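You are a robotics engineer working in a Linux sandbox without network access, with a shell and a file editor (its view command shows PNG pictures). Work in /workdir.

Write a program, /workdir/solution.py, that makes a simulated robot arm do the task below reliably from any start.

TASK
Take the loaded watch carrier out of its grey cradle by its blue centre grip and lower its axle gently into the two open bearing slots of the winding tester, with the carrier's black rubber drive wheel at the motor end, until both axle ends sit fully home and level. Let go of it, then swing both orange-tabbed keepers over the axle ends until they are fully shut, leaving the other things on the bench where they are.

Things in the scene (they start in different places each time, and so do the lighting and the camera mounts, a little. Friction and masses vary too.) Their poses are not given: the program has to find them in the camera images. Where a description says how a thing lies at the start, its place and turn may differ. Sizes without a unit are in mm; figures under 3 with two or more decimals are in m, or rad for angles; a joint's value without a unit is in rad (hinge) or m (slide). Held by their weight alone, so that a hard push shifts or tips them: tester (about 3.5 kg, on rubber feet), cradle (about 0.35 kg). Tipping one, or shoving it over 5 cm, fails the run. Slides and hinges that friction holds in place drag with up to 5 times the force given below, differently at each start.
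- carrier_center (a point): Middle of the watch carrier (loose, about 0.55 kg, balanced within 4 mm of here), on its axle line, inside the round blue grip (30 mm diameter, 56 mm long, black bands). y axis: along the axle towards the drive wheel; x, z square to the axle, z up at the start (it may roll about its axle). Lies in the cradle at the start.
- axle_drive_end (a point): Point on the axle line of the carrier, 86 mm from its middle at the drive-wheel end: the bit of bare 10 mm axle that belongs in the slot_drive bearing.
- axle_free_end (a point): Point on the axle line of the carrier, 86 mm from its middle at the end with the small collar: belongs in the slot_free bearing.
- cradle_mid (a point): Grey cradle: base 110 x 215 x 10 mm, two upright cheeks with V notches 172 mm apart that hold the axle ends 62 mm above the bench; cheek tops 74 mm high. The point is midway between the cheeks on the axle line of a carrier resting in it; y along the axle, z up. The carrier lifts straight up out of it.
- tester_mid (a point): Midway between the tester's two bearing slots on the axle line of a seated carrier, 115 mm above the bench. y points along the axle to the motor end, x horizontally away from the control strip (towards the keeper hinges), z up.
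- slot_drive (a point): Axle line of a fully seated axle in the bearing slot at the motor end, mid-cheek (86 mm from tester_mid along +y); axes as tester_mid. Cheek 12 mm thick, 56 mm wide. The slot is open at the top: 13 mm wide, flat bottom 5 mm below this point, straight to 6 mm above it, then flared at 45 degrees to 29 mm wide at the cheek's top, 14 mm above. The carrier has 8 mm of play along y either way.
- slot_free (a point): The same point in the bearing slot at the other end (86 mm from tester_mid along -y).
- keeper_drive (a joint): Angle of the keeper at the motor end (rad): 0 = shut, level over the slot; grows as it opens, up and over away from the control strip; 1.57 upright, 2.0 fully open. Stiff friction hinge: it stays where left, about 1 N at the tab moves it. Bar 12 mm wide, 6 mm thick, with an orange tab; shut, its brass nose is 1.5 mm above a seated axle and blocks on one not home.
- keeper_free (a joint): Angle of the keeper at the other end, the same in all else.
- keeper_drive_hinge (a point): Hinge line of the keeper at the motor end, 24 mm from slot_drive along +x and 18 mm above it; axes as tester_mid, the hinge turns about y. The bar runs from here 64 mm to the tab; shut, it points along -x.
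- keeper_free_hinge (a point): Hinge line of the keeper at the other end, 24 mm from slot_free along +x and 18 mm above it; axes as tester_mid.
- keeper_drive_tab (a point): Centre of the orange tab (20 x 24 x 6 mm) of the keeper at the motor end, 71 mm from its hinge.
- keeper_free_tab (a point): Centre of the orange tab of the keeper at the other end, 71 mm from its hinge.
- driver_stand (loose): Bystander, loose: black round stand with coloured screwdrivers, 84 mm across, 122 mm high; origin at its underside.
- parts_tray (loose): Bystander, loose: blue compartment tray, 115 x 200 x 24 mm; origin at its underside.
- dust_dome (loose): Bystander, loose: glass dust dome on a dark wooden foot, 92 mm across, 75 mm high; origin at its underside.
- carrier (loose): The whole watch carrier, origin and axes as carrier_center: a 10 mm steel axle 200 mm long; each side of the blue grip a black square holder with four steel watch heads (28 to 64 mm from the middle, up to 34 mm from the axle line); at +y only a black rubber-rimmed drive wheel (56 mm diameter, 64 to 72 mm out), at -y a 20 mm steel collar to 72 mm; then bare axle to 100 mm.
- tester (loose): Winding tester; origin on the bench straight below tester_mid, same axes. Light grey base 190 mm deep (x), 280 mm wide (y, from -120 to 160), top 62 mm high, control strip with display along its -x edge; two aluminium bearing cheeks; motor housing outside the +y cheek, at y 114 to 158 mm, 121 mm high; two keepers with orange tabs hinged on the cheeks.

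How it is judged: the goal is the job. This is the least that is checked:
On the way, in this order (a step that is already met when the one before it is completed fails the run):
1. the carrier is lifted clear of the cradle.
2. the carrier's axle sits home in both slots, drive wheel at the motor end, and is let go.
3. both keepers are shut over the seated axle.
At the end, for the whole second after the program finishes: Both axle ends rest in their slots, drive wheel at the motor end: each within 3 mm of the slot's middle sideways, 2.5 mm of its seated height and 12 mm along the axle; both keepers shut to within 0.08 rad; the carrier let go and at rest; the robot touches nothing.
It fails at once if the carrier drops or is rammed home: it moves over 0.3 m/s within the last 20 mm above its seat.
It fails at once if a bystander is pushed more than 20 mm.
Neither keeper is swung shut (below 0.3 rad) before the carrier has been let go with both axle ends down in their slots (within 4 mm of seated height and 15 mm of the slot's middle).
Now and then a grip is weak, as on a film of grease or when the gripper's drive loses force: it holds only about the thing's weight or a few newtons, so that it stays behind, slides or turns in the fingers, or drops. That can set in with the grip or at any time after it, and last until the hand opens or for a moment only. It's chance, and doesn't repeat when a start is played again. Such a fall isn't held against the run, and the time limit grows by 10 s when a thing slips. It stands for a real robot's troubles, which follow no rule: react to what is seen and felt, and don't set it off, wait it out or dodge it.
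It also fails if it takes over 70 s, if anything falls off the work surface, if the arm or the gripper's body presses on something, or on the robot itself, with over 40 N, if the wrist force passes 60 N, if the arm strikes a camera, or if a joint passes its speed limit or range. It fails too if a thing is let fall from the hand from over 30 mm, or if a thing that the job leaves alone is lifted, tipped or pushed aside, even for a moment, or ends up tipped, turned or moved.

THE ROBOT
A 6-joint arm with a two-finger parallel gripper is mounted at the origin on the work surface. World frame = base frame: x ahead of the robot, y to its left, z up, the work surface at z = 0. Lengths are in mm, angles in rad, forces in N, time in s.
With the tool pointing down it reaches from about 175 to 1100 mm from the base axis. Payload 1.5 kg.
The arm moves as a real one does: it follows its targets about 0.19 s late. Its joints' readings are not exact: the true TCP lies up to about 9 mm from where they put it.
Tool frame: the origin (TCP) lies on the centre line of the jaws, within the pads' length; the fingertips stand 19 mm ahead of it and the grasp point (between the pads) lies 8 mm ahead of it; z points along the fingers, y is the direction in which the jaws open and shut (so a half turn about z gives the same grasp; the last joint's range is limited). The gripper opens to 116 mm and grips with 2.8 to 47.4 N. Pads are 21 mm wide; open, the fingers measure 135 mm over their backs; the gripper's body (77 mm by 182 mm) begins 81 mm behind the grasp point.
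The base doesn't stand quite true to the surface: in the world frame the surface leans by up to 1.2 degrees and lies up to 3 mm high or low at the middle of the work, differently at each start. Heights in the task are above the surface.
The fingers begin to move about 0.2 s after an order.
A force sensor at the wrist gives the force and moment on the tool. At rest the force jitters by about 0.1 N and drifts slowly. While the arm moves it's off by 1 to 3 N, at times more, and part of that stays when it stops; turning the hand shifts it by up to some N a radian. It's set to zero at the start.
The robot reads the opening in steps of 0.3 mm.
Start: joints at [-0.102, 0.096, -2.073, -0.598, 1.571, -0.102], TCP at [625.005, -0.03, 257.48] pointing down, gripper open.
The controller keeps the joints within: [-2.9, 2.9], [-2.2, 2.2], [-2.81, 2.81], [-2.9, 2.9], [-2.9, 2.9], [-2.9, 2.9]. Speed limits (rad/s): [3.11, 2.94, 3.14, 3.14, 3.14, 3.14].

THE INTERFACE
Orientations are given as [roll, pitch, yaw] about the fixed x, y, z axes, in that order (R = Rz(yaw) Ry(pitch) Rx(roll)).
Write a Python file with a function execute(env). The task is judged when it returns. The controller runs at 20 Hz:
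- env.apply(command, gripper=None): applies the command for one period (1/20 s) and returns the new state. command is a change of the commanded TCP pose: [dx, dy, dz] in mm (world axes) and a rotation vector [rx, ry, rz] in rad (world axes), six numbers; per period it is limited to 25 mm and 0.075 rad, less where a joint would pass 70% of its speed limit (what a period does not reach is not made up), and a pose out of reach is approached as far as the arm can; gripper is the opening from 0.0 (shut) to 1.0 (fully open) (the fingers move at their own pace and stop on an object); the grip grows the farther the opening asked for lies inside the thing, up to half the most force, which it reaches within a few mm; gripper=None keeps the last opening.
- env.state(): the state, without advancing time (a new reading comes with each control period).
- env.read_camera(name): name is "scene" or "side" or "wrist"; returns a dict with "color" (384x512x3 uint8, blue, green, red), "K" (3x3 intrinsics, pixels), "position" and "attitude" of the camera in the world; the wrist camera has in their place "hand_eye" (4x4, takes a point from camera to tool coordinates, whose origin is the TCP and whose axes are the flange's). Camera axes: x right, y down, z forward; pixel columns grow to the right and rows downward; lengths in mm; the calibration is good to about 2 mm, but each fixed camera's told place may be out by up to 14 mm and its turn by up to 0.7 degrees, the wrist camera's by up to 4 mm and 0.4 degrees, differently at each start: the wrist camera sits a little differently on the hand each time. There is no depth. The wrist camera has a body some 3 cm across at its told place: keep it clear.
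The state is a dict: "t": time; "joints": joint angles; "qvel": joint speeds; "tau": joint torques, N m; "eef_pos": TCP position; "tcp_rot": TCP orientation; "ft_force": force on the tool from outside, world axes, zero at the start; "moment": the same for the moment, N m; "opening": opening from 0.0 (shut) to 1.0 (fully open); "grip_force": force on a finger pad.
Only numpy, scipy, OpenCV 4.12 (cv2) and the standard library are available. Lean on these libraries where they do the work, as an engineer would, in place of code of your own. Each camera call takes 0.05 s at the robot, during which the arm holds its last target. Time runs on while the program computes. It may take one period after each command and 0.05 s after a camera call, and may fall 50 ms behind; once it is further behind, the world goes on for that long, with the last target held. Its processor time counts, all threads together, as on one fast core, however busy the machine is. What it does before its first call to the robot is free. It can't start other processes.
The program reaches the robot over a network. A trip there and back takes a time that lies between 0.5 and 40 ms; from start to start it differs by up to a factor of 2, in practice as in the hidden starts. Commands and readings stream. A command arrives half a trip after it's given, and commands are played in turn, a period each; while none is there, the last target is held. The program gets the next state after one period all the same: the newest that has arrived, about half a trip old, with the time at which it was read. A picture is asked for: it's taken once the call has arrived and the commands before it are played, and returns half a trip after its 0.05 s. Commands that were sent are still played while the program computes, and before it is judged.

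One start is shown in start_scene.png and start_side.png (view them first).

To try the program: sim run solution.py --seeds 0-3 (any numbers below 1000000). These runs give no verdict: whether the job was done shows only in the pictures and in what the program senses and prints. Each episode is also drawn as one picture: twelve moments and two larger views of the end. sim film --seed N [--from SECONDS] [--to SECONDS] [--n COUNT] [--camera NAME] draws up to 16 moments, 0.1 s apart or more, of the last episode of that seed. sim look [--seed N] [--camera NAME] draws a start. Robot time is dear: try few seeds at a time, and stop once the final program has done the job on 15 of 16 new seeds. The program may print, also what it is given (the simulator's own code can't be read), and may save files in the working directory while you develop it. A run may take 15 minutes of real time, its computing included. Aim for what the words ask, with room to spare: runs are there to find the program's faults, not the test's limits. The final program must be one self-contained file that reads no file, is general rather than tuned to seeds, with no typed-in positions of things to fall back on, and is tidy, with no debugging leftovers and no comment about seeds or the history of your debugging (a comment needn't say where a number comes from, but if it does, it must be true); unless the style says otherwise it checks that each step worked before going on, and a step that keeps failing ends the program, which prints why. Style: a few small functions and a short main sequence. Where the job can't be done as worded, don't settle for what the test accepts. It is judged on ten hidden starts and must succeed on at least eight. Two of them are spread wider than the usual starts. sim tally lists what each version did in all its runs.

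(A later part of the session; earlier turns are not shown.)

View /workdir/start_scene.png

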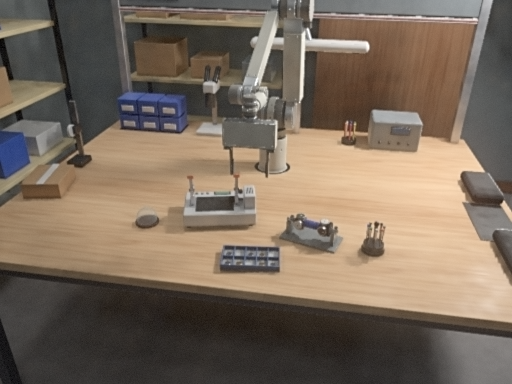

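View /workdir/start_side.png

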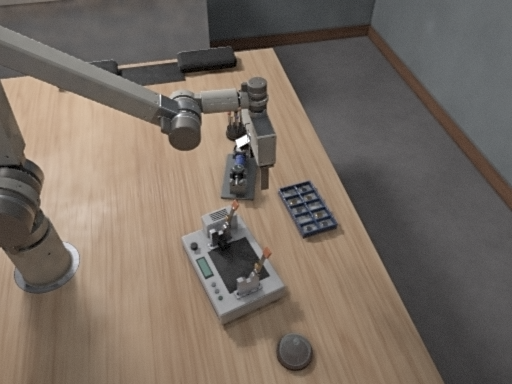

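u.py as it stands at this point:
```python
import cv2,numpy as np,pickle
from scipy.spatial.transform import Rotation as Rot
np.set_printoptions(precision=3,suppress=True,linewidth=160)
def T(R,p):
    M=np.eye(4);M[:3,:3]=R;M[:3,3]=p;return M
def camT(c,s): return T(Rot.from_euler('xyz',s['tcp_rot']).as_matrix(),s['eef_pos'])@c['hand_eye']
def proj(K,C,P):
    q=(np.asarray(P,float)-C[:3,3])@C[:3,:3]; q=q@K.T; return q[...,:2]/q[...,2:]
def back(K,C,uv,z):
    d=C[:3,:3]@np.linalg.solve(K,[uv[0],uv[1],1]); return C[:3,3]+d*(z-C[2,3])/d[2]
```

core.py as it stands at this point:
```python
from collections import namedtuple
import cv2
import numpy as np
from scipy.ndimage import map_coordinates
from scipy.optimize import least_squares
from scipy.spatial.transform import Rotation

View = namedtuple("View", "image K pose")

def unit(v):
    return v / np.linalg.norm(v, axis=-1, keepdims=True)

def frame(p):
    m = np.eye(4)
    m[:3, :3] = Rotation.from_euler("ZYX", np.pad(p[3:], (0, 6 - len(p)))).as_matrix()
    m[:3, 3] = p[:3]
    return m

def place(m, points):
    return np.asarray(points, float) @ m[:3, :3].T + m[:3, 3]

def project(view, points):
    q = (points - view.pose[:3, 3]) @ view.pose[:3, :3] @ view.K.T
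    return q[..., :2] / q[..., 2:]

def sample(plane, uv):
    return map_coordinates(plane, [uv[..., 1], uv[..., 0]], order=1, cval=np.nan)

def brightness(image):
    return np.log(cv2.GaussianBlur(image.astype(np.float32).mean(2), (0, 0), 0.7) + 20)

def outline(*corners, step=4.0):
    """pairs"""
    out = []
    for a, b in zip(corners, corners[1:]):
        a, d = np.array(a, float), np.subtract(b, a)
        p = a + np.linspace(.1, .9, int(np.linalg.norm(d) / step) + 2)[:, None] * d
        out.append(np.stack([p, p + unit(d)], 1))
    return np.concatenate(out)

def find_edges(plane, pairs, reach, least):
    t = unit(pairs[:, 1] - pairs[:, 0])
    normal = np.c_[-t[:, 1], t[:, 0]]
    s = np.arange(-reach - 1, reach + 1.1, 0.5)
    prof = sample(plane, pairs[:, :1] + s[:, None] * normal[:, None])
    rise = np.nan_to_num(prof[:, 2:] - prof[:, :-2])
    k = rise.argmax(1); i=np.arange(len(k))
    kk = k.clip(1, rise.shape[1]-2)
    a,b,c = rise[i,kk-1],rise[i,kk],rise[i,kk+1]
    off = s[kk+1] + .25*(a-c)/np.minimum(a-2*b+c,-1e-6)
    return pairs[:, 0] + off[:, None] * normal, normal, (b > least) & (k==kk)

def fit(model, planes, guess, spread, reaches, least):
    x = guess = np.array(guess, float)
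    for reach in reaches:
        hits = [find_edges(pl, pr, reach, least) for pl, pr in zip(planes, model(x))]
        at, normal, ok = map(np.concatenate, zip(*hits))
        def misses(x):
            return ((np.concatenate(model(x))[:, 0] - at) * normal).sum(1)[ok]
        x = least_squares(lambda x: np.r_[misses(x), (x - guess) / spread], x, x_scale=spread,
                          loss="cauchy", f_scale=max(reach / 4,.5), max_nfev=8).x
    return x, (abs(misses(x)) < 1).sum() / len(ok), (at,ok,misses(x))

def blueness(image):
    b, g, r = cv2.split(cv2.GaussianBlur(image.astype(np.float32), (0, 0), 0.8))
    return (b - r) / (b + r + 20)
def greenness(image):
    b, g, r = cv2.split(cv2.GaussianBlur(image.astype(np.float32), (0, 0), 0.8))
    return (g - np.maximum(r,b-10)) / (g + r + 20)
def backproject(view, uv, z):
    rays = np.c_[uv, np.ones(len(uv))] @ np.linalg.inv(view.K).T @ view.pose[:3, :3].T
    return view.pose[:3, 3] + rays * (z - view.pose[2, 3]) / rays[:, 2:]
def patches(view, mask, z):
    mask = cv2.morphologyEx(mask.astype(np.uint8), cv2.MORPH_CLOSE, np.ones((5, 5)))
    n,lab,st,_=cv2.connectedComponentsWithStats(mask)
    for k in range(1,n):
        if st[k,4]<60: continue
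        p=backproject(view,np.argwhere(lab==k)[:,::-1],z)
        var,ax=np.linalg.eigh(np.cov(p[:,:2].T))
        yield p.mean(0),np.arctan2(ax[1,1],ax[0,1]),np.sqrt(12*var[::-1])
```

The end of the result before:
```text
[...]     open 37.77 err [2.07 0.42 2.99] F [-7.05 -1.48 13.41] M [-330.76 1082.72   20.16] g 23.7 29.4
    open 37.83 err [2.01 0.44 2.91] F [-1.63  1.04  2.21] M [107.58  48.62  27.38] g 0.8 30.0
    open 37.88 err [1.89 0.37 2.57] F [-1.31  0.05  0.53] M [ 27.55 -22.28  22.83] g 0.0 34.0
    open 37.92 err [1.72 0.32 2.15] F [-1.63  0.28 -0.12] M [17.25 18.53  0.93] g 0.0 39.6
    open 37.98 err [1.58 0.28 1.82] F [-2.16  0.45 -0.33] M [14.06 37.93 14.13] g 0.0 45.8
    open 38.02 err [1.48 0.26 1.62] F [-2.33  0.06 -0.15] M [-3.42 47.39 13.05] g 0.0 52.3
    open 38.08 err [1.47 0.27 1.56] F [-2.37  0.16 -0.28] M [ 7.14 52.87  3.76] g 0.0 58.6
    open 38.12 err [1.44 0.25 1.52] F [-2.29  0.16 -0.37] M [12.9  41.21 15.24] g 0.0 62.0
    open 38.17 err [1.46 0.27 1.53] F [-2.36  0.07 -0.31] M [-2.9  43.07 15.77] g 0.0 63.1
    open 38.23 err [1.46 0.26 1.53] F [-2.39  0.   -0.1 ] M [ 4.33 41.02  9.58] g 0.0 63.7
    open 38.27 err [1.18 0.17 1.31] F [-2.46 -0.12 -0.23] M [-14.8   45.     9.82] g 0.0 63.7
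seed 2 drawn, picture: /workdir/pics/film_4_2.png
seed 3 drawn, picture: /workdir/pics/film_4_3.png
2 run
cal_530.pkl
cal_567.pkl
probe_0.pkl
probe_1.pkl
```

```bash
cd /workdir; python3 -c "
from u import *
for k,f in enumerate(('530','567')):
  D,_=pickle.load(open(f'd/cal_{f}.pkl','rb'))
  I=[c['color'] for n,c,s in D]
  cv2.imwrite(f'm{k}.png',np.vstack([np.hstack(I[i:i+4]) for i in (0,4,8,12,16)]))"
```

View /workdir/m0.png

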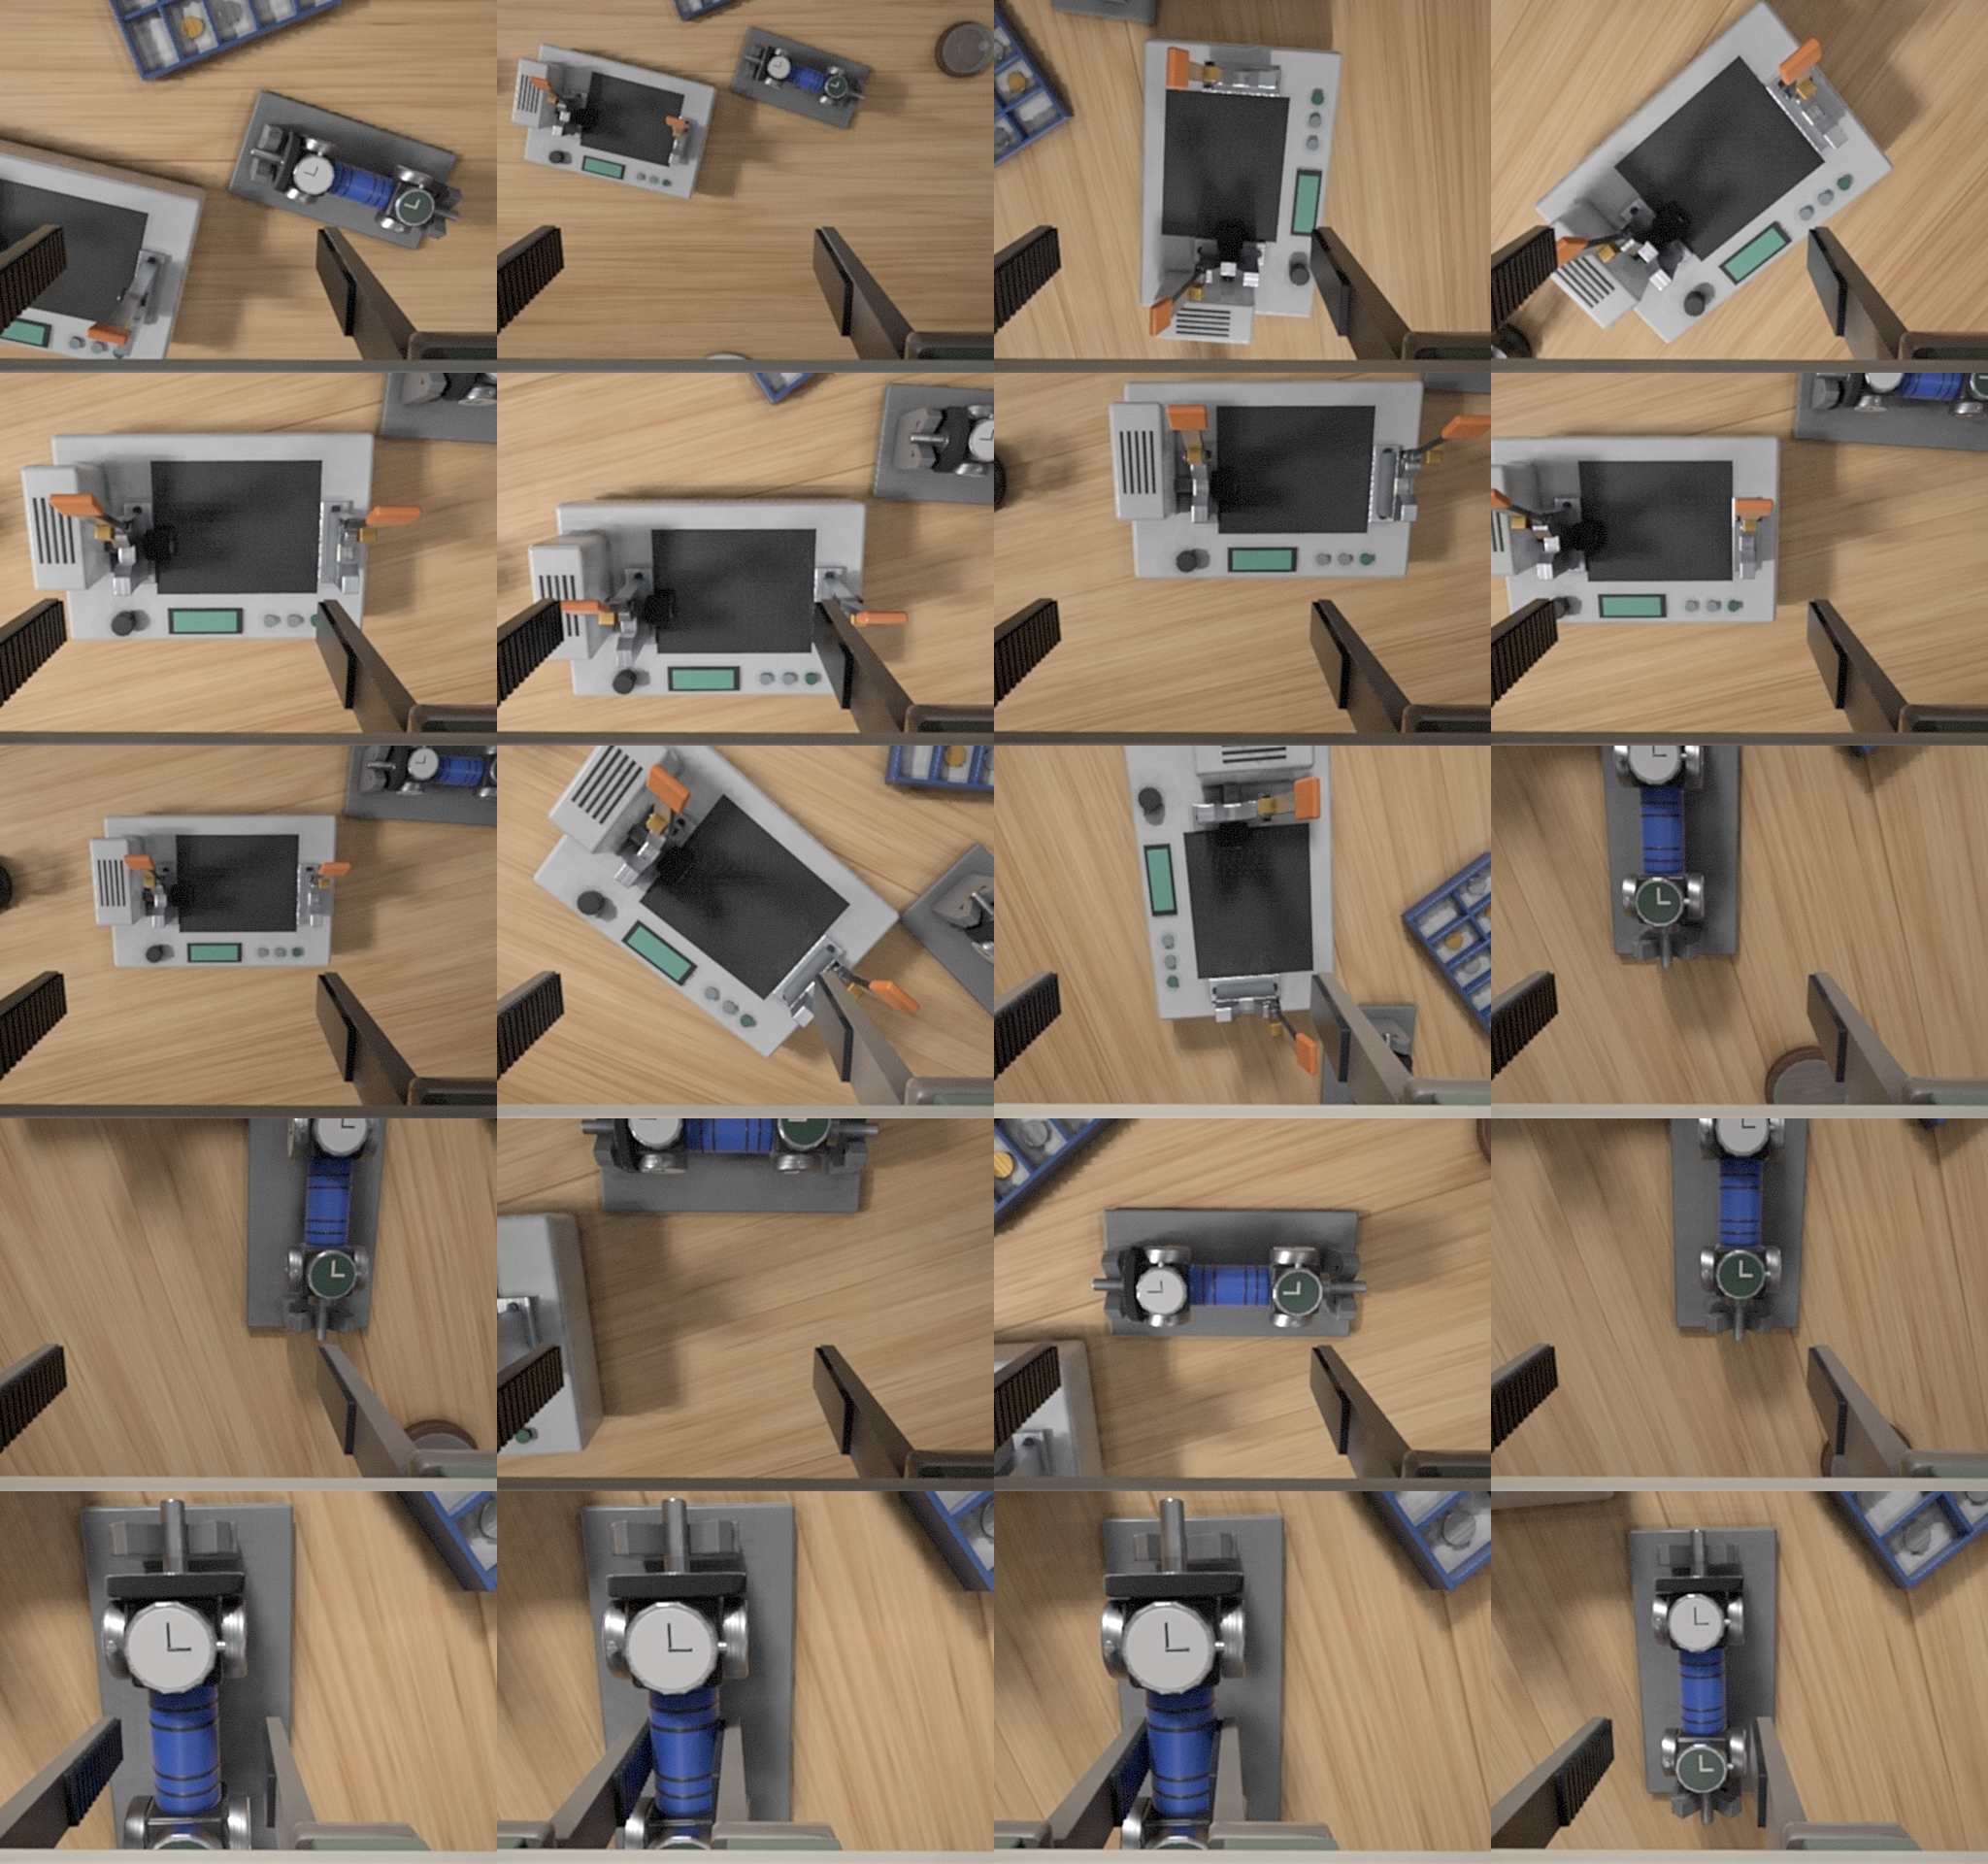

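```bash
cd /workdir; cat > c3.py <<'E'
from u import *; from core import *
import sys
def rect(x0,x1,y0,y1,z,flip=False,n=20):
    c=[(x0,y0,z),(x1,y0,z),(x1,y1,z),(x0,y1,z),(x0,y0,z)]
    if flip:c=c[::-1]
    out=[]
    for a,b in zip(c,c[1:]):
        a=np.array(a,float);d=np.array(b)-a
        p=a+np.linspace(.08,.92,n)[:,None]*d; out.append(np.stack([p,p+unit(d)],1))
    return np.concatenate(out)
def pads(w,z): return np.concatenate([outline((-w,-58,z-24),(-w,-58,z),(w,-58,z),step=1.5),outline((w,58,z),(-w,58,z),(-w,58,z-30),step=1.5)])
for f in ('530','567'):
  D,_=pickle.load(open(f'd/cal_{f}.pkl','rb'))
  V=[View(c['color'],c['K'],camT(c,s)) for n,c,s in D if n in('tester',)]
  HE=D[0][1]['hand_eye'];K=V[0].K
  v=V[6]; G=min(patches(v,greenness(v.image)>.07,62),key=lambda p:abs(p[2]-[60,21]).sum())
  ty=G[1]%np.pi-np.pi/2; t=place(frame(np.r_[G[0],ty]),[75,-32,-62])
  g0=np.array([-48,72,75,-88,-62,-4,68,-85,-65,1,63.])
  def geo(g): return np.concatenate([rect(g[0],g[1],-g[2],g[2],62),rect(*g[3:7],62.5,n=10),rect(*g[7:11],62.5,True,n=10)])
  PL=[brightness(v.image) for v in V]
  X=[]
  for v,pl in zip(V,PL):
    x,q,_=fit(lambda x:[project(v,place(frame(x),geo(g0)))],[pl],np.r_[t,ty,0,0],[5,5,5,.05,.02,.02],(12,5,2,2),.06)
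    print(x*[1,1,1,57.3,57.3,57.3],q);X.append(x)
  def dist(uv,df,k):
    n=(uv-K[:2,2])/K[0,0]; return n*(1+k*(n**2).sum(-1,keepdims=True))*K[0,0]*(1+df)+K[:2,2]
  def model(x):
    Tt=frame(x[:6]);E=frame(x[6:12]);P=place(Tt,geo(x[14:25]));out=[]
    for i,v in enumerate(V):
        out.append(dist(project(v._replace(pose=v.pose@np.linalg.inv(HE)@frame(x[25+6*i:31+6*i])@T(np.eye(3),HE[:3,3])@E@T(HE[:3,:3],[0,0,0])),P),x[12],x[13]))
    return out
  x0=np.r_[np.mean(X,0),np.zeros(8),g0,np.zeros(6*len(V))]
  sp=np.r_[[20]*3,[.1]*3,[5]*3,[.01]*3,.02,.1,.01,[5]*10,np.tile([.3,.3,.3,.001,.001,.001],len(V))]*3
  x,q,(at,ok,m)=fit(model,PL,x0,sp,(8,4,2,2,2),.06)
  print('q',q,np.median(abs(m)));print('pose',x[:6]*[1,1,1,57.3,57.3,57.3],'he',x[6:12]*[1,1,1,57.3,57.3,57.3],'f,k',x[12:14],'\n',x[14:25]);print(x[25:].reshape(-1,6)*[1,1,1,57.3,57.3,57.3])
  I=np.max([c['color'] for n,c,s in D[:4]],0);v=View(I,K,HE)
  for use in (0,1):
    y,q,_=fit(lambda y:[dist(project(v,pads(9.3,19)-y),x[12]*use,x[13]*use)],[brightness(I)],[0,0,0],[4,4,4],(16,8,3,2),.04);print('pads',y,q)
  # overlays
  out=[]
  for i in (2,4,5,8):
    v=V[i];C=v.pose@np.linalg.inv(HE)@frame(x[25+6*i:31+6*i])@T(np.eye(3),HE[:3,3])@frame(x[6:12])@T(HE[:3,:3],[0,0,0]);v=v._replace(pose=C)
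    J=cv2.resize(v.image,None,fx=2,fy=2,interpolation=cv2.INTER_CUBIC)
    L=[rect(-95,95,-120,160,58)[:,0],geo(x[14:25])[:,0]]+[rect(a,b,y-6,y+6,129,n=5)[:,0] for y in(-86,86) for a,b in((-28,-14.5),)]+[rect(-6.5,6.5,y-6,y+6,110,n=5)[:,0] for y in(-86,86)]
    for p in dist(project(v,place(frame(x[:6]),np.concatenate(L))),x[12],x[13]): cv2.circle(J,tuple(((p+.5)*2-.5).round().astype(int)),1,(0,0,255),-1)
    out.append(J)
  cv2.imwrite(f'm{f}.png',np.vstack([np.hstack(out[:2]),np.hstack(out[2:])]))
E
python3 c3.py
```

View /workdir/m530.png

```text
[534.073 153.872 -10.193 -13.55   -1.353  -1.053] 0.8625
[530.289 151.062  -8.3   -13.224  -0.328  -1.699] 0.8
[527.666 150.424 -10.286 -13.885   2.136   0.95 ] 0.85
[526.733 149.949 -10.288 -13.773   1.927  -0.119] 0.7875
[530.143 148.813 -10.355 -13.959  -0.156   2.592] 0.875
[528.021 148.413 -10.777 -13.156   0.864  -2.846] 0.8375
[525.416 146.741 -16.032 -13.292   2.107  -2.807] 0.84375
[529.769 147.454 -10.149 -14.043   1.248   1.554] 0.8375
[534.888 146.02  -10.493 -13.935  -0.115   2.377] 0.8375
q 0.9631944444444445 0.1196000453402234
pose [535.2   149.846   0.786 -13.906   0.504   0.581] he [-0.159 -0.415  0.543 -0.223  0.414  0.217] f,k [-0.004  0.007] 
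 [-48.     68.831  72.468 -86.897 -62.124  -4.691  62.926 -84.434 -64.899   0.295  59.112]
[[ 0.071 -0.165  0.006  0.006  0.01   0.02 ]
 [ 0.001  0.071 -0.016  0.003 -0.01  -0.013]
 [-0.122  0.009  0.245  0.026 -0.012 -0.008]
 [-1.207  0.068  0.198 -0.03   0.001 -0.015]
 [ 0.065 -0.075  0.078 -0.056  0.008  0.031]
 [ 0.129 -0.032 -0.243  0.044  0.     0.011]
 [-0.206  0.039 -0.076 -0.01  -0.02  -0.021]
 [ 0.107  0.022 -0.217  0.015  0.016  0.008]
 [ 0.078  0.044  0.02  -0.009  0.009 -0.01 ]]
pads [ 3.147 -0.608  1.396] 1.0
pads [ 3.046 -0.621  1.831] 1.0
[ 571.42  -145.885  -12.421    3.381   -3.4     -0.188] 0.85625
[ 567.135 -149.164  -12.556    3.804   -0.107   -2.471] 0.8125
[ 565.428 -147.973  -12.963    3.138    1.05     0.552] 0.85625
[ 564.95  -148.955  -12.07     3.357    0.873   -0.189] 0.80625
[ 566.896 -147.603  -14.328    3.      -0.514    2.19 ] 0.85
[ 566.48  -148.341  -12.78     3.771   -0.047   -1.762] 0.825
[ 564.591 -150.91   -17.387    3.874    0.202   -3.337] 0.8625
[ 566.016 -148.491  -12.925    2.876    0.338    1.7  ] 0.84375
[ 568.663 -148.742  -13.121    3.109   -0.856    2.187] 0.8625
q 0.9611111111111111 0.12362556314122122
pose [ 569.588 -147.872   -4.409    3.173   -0.296    0.54 ] he [-2.756 -1.101  0.585 -0.239  0.462 -0.186] f,k [-0.005  0.004] 
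 [-48.     69.798  73.093 -86.976 -61.984  -4.666  63.538 -84.448 -64.914   0.608  59.566]
[[ 0.04  -0.1    0.068  0.044  0.01   0.006]
 [ 0.004  0.129  0.043 -0.005 -0.005 -0.006]
 [-0.064 -0.076  0.102 -0.022 -0.001  0.025]
 [-0.711 -0.407  0.598  0.022 -0.008  0.043]
 [ 0.212  0.079 -0.554 -0.057  0.024 -0.004]
 [-0.176  0.067  0.136  0.069 -0.016 -0.036]
 [ 0.038  0.088 -0.245 -0.009  0.012 -0.027]
 [ 0.29   0.035 -0.363 -0.026  0.023  0.002]
 [-0.05   0.007  0.086 -0.002 -0.037 -0.002]]
pads [ 0.099 -0.097  4.55 ] 1.0
pads [-0.037 -0.113  5.252] 1.0
```

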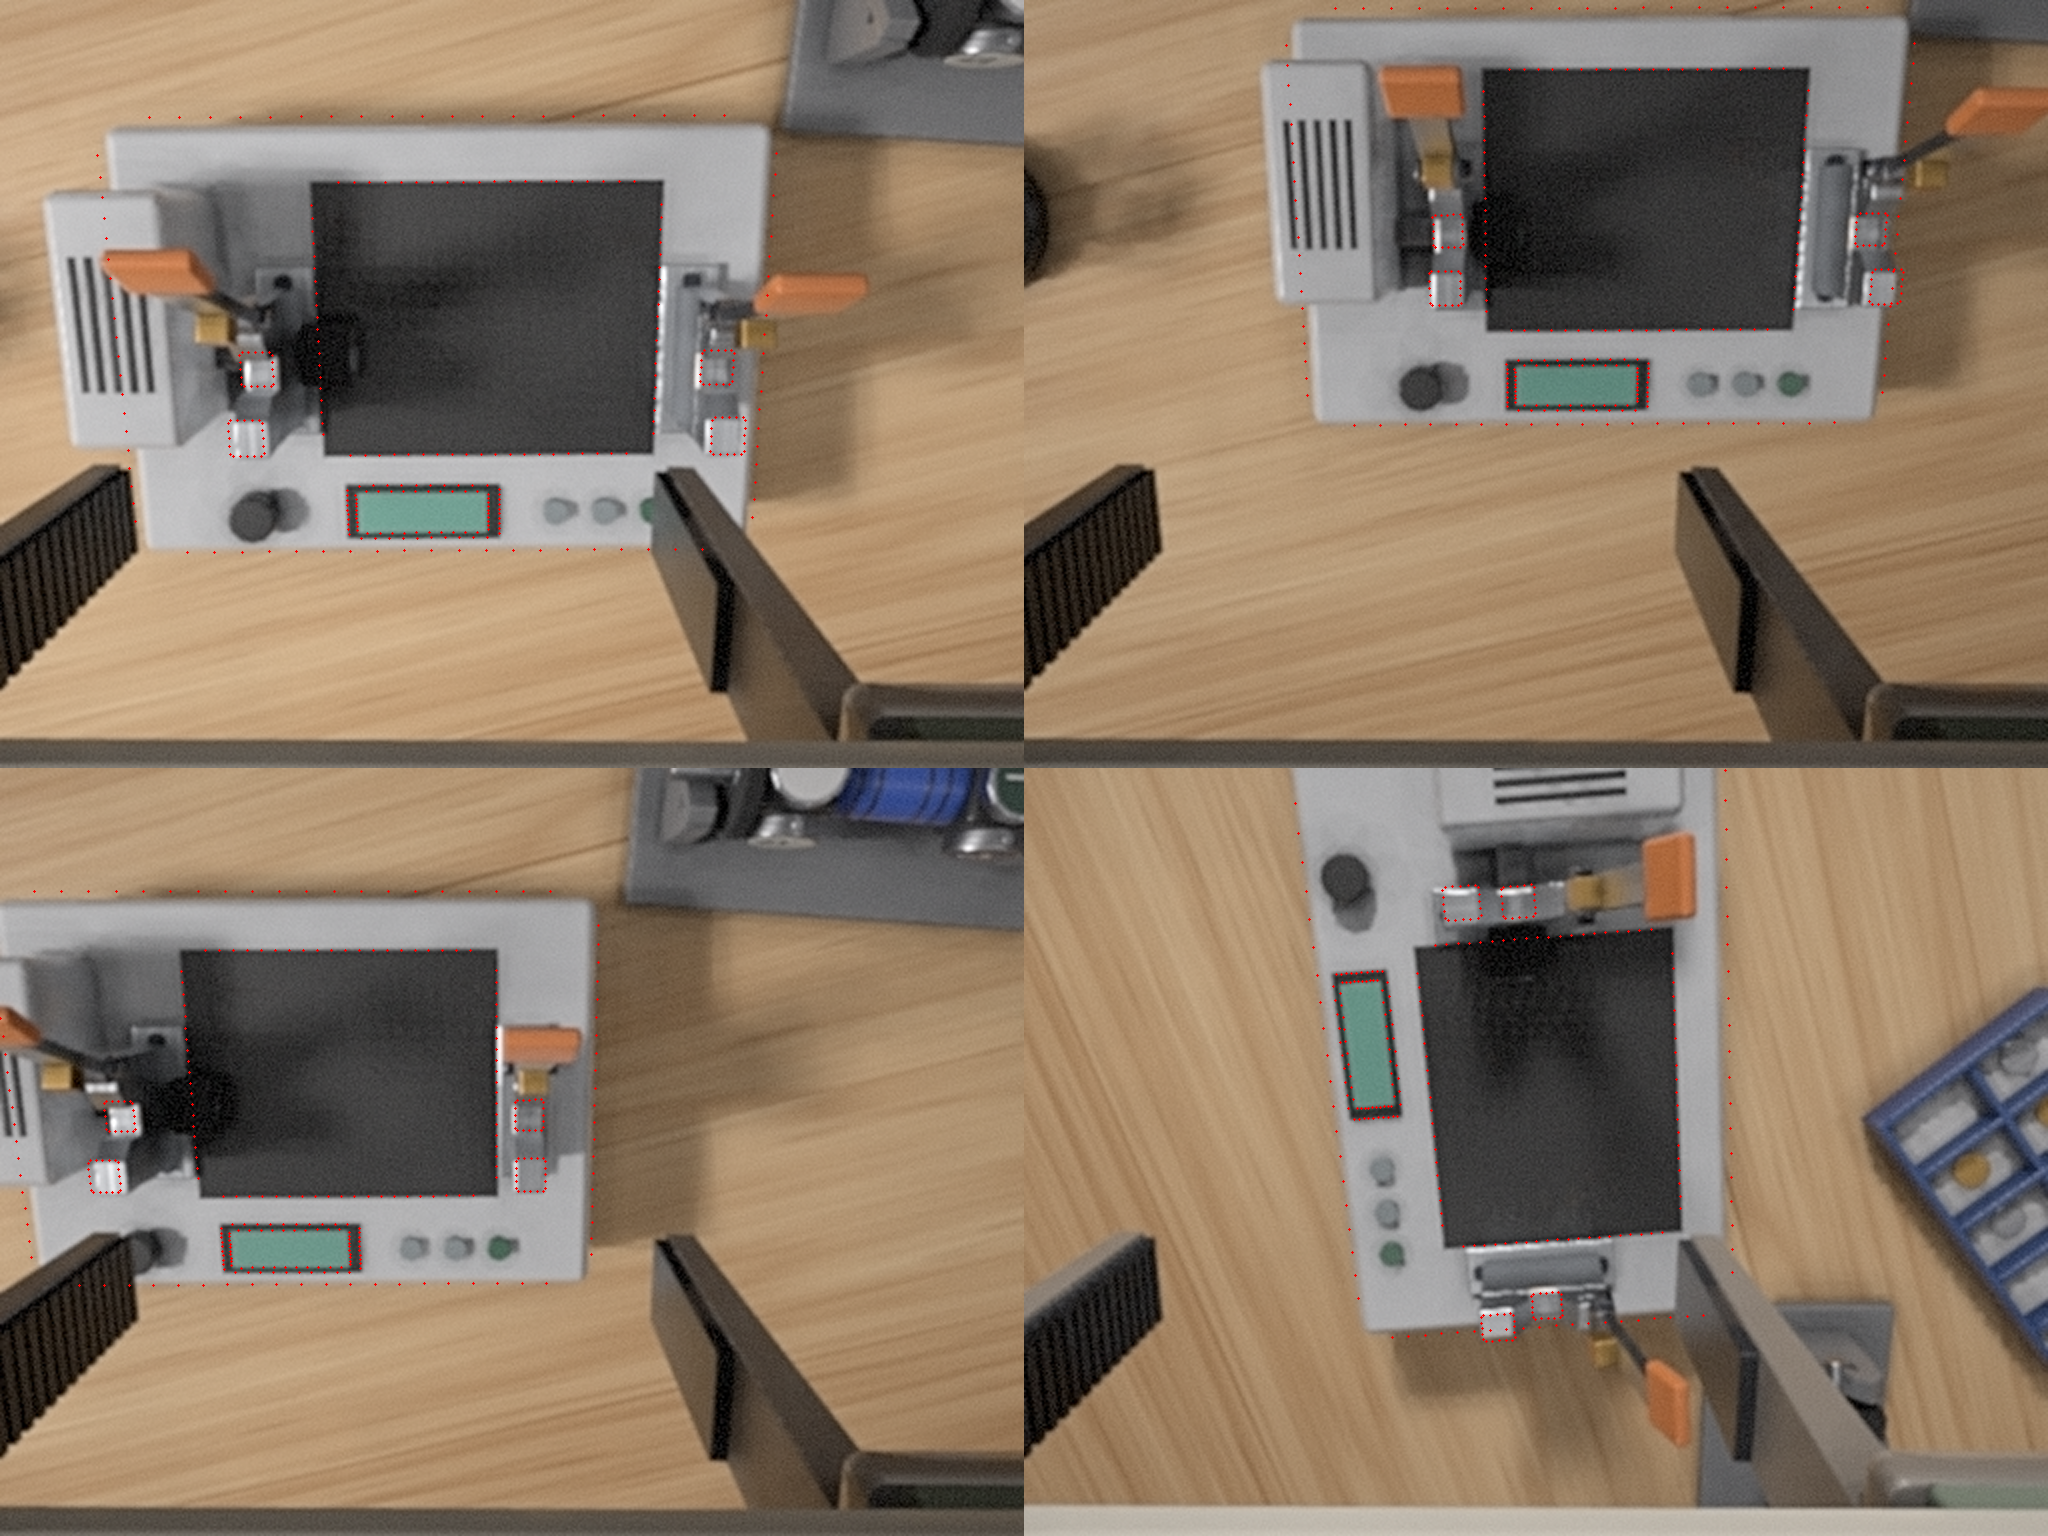

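```bash
cd /workdir; sed -i 's|return np.log(cv2.GaussianBlur(image.astype(np.float32).mean(2), (0, 0), 0.7) + 20)|return cv2.GaussianBlur(image.astype(np.float32).mean(2), (0, 0), 0.7)/255|' core.py; sed -i 's/,\.06)/,.02)/; s/,\.04)/,.015)/; s/\.02,\.1,\.01,/.0001,.0001,.01,/' c3.py; python3 c3.py | grep -A1 -E "^(q|pose|pads)"
cat > c4.py <<'E'
from u import *; from core import *
def carrier_edges(view,m,r,bands,hw):
    eye=place(np.linalg.inv(m),view.pose[:3,3]); face=np.arctan2(eye[1],eye[2])
    at=lambda x,a,r:np.stack(np.broadcast_arrays(x,r*np.sin(face+a),r*np.cos(face+a)),-1).reshape(-1,2,3)
    g=np.arccos(r/np.hypot(*eye[1:])); x=np.linspace(-22,22,16)[:,None]; a=np.linspace(-.8,.8,7)[:,None]
    sides=[at(x+[0,s],s*g,r) for s in(1,-1)]
    rings=[at(b+s*hw,a-[0,s*-.01*-1]*1 if 0 else a+np.array([0,.01*s]),15) for b in bands for s in(1,-1)]
    return [project(view,place(m,np.concatenate(q))) for q in(sides,rings)]
for f in ('530','567'):
  D,_=pickle.load(open(f'd/cal_{f}.pkl','rb'))
  V=[View(c['color'],c['K'],camT(c,s)) for n,c,s in D[11:]]
  v=V[4];B=min(patches(v,blueness(v.image)>.25,62),key=lambda p:abs(p[2]-[56,28]).sum())
  use=[V[i] for i in(0,1,4,8)]
  PL=[p for v in use for p in (blueness(v.image),cv2.GaussianBlur(v.image[...,0].astype('f4'),(0,0),.6)/255)]
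  model=lambda x:[e for v in use for e in carrier_edges(v,frame(x[:5]),x[5],[-x[7],-x[6],x[6],x[7]],x[8])]
  x,q,(at,ok,m)=fit(model,PL,np.r_[B[0],B[1],0,15,10,18,.8],[10,10,20,.1,.2,2,2,2,1],(6,3,2,2),.01)
  print(x,q)
  out=[]
  for v in use+[V[6],V[5]]:
    J=cv2.resize(v.image,None,fx=5,fy=5,interpolation=cv2.INTER_CUBIC)
    for p in np.concatenate(carrier_edges(v,frame(x[:5]),x[5],[-x[7],-x[6],x[6],x[7]],x[8]))[:,0]: cv2.circle(J,tuple(((p+.5)*5-.5).round().astype(int)),1,(0,0,255),-1)
    u0=(project(v,x[:3])*5).astype(int); J=np.pad(J,((400,400),(400,400),(0,0))); out.append(J[u0[1]:u0[1]+800,u0[0]+150:u0[0]+650])
  cv2.imwrite(f'm{f}.png',np.vstack([np.hstack(out[:3]),np.hstack(out[3:])]))
  o=[]
  for n,c,s in D[2:11:4]:
    b,g,r=cv2.split(cv2.GaussianBlur(c['color'].astype('f4'),(0,0),.8)); o.append((r-g)/(r+g+20))
  print([np.percentile(a,[50,90,99,99.5,99.8]) for a in o])
E
python3 c4.py
```

View /workdir/m530.png

```text
q 0.95 0.11418444389111396
pose [534.807 149.887  -0.513 -13.922   0.503   0.482] he [ 0.11  -0.568  0.415 -0.199  0.423  0.194] f,k [-0.  0.] 
 [-48.     69.615  72.838 -86.745 -61.453  -5.021  63.366 -83.961 -64.749   0.546  58.891]
--
pads [ 3.388 -0.638  0.864] 1.0
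pads [ 3.388 -0.638  0.864] 1.0
[ 572.414 -147.368  -10.235    3.432   -4.291   -1.363] 0.86875
--
q 0.9458333333333333 0.1251151217251379
pose [ 569.211 -147.87    -6.039    3.17    -0.259    0.545] he [-2.12  -1.503  0.415 -0.225  0.429 -0.241] f,k [-0.  0.] 
 [-48.     70.472  73.455 -86.843 -61.368  -4.911  63.973 -83.977 -64.766   0.861  59.359]
--
pads [ 0.401 -0.106  3.992] 1.0
pads [ 0.401 -0.106  3.992] 1.0
[ 613.065 -128.716   52.695    1.253   -0.026   13.48    10.995   19.03     1.058] 0.7698863636363636
[array([0.08 , 0.1  , 0.115, 0.209, 0.23 ]), array([0.082, 0.101, 0.163, 0.223, 0.231]), array([0.081, 0.099, 0.134, 0.218, 0.232])]
[545.257 220.041  52.755   1.331   0.012  12.871  11.108  19.229   1.047] 0.7926136363636364
[array([0.073, 0.091, 0.114, 0.221, 0.246]), array([0.074, 0.095, 0.151, 0.231, 0.246]), array([0.071, 0.093, 0.139, 0.226, 0.245])]
```

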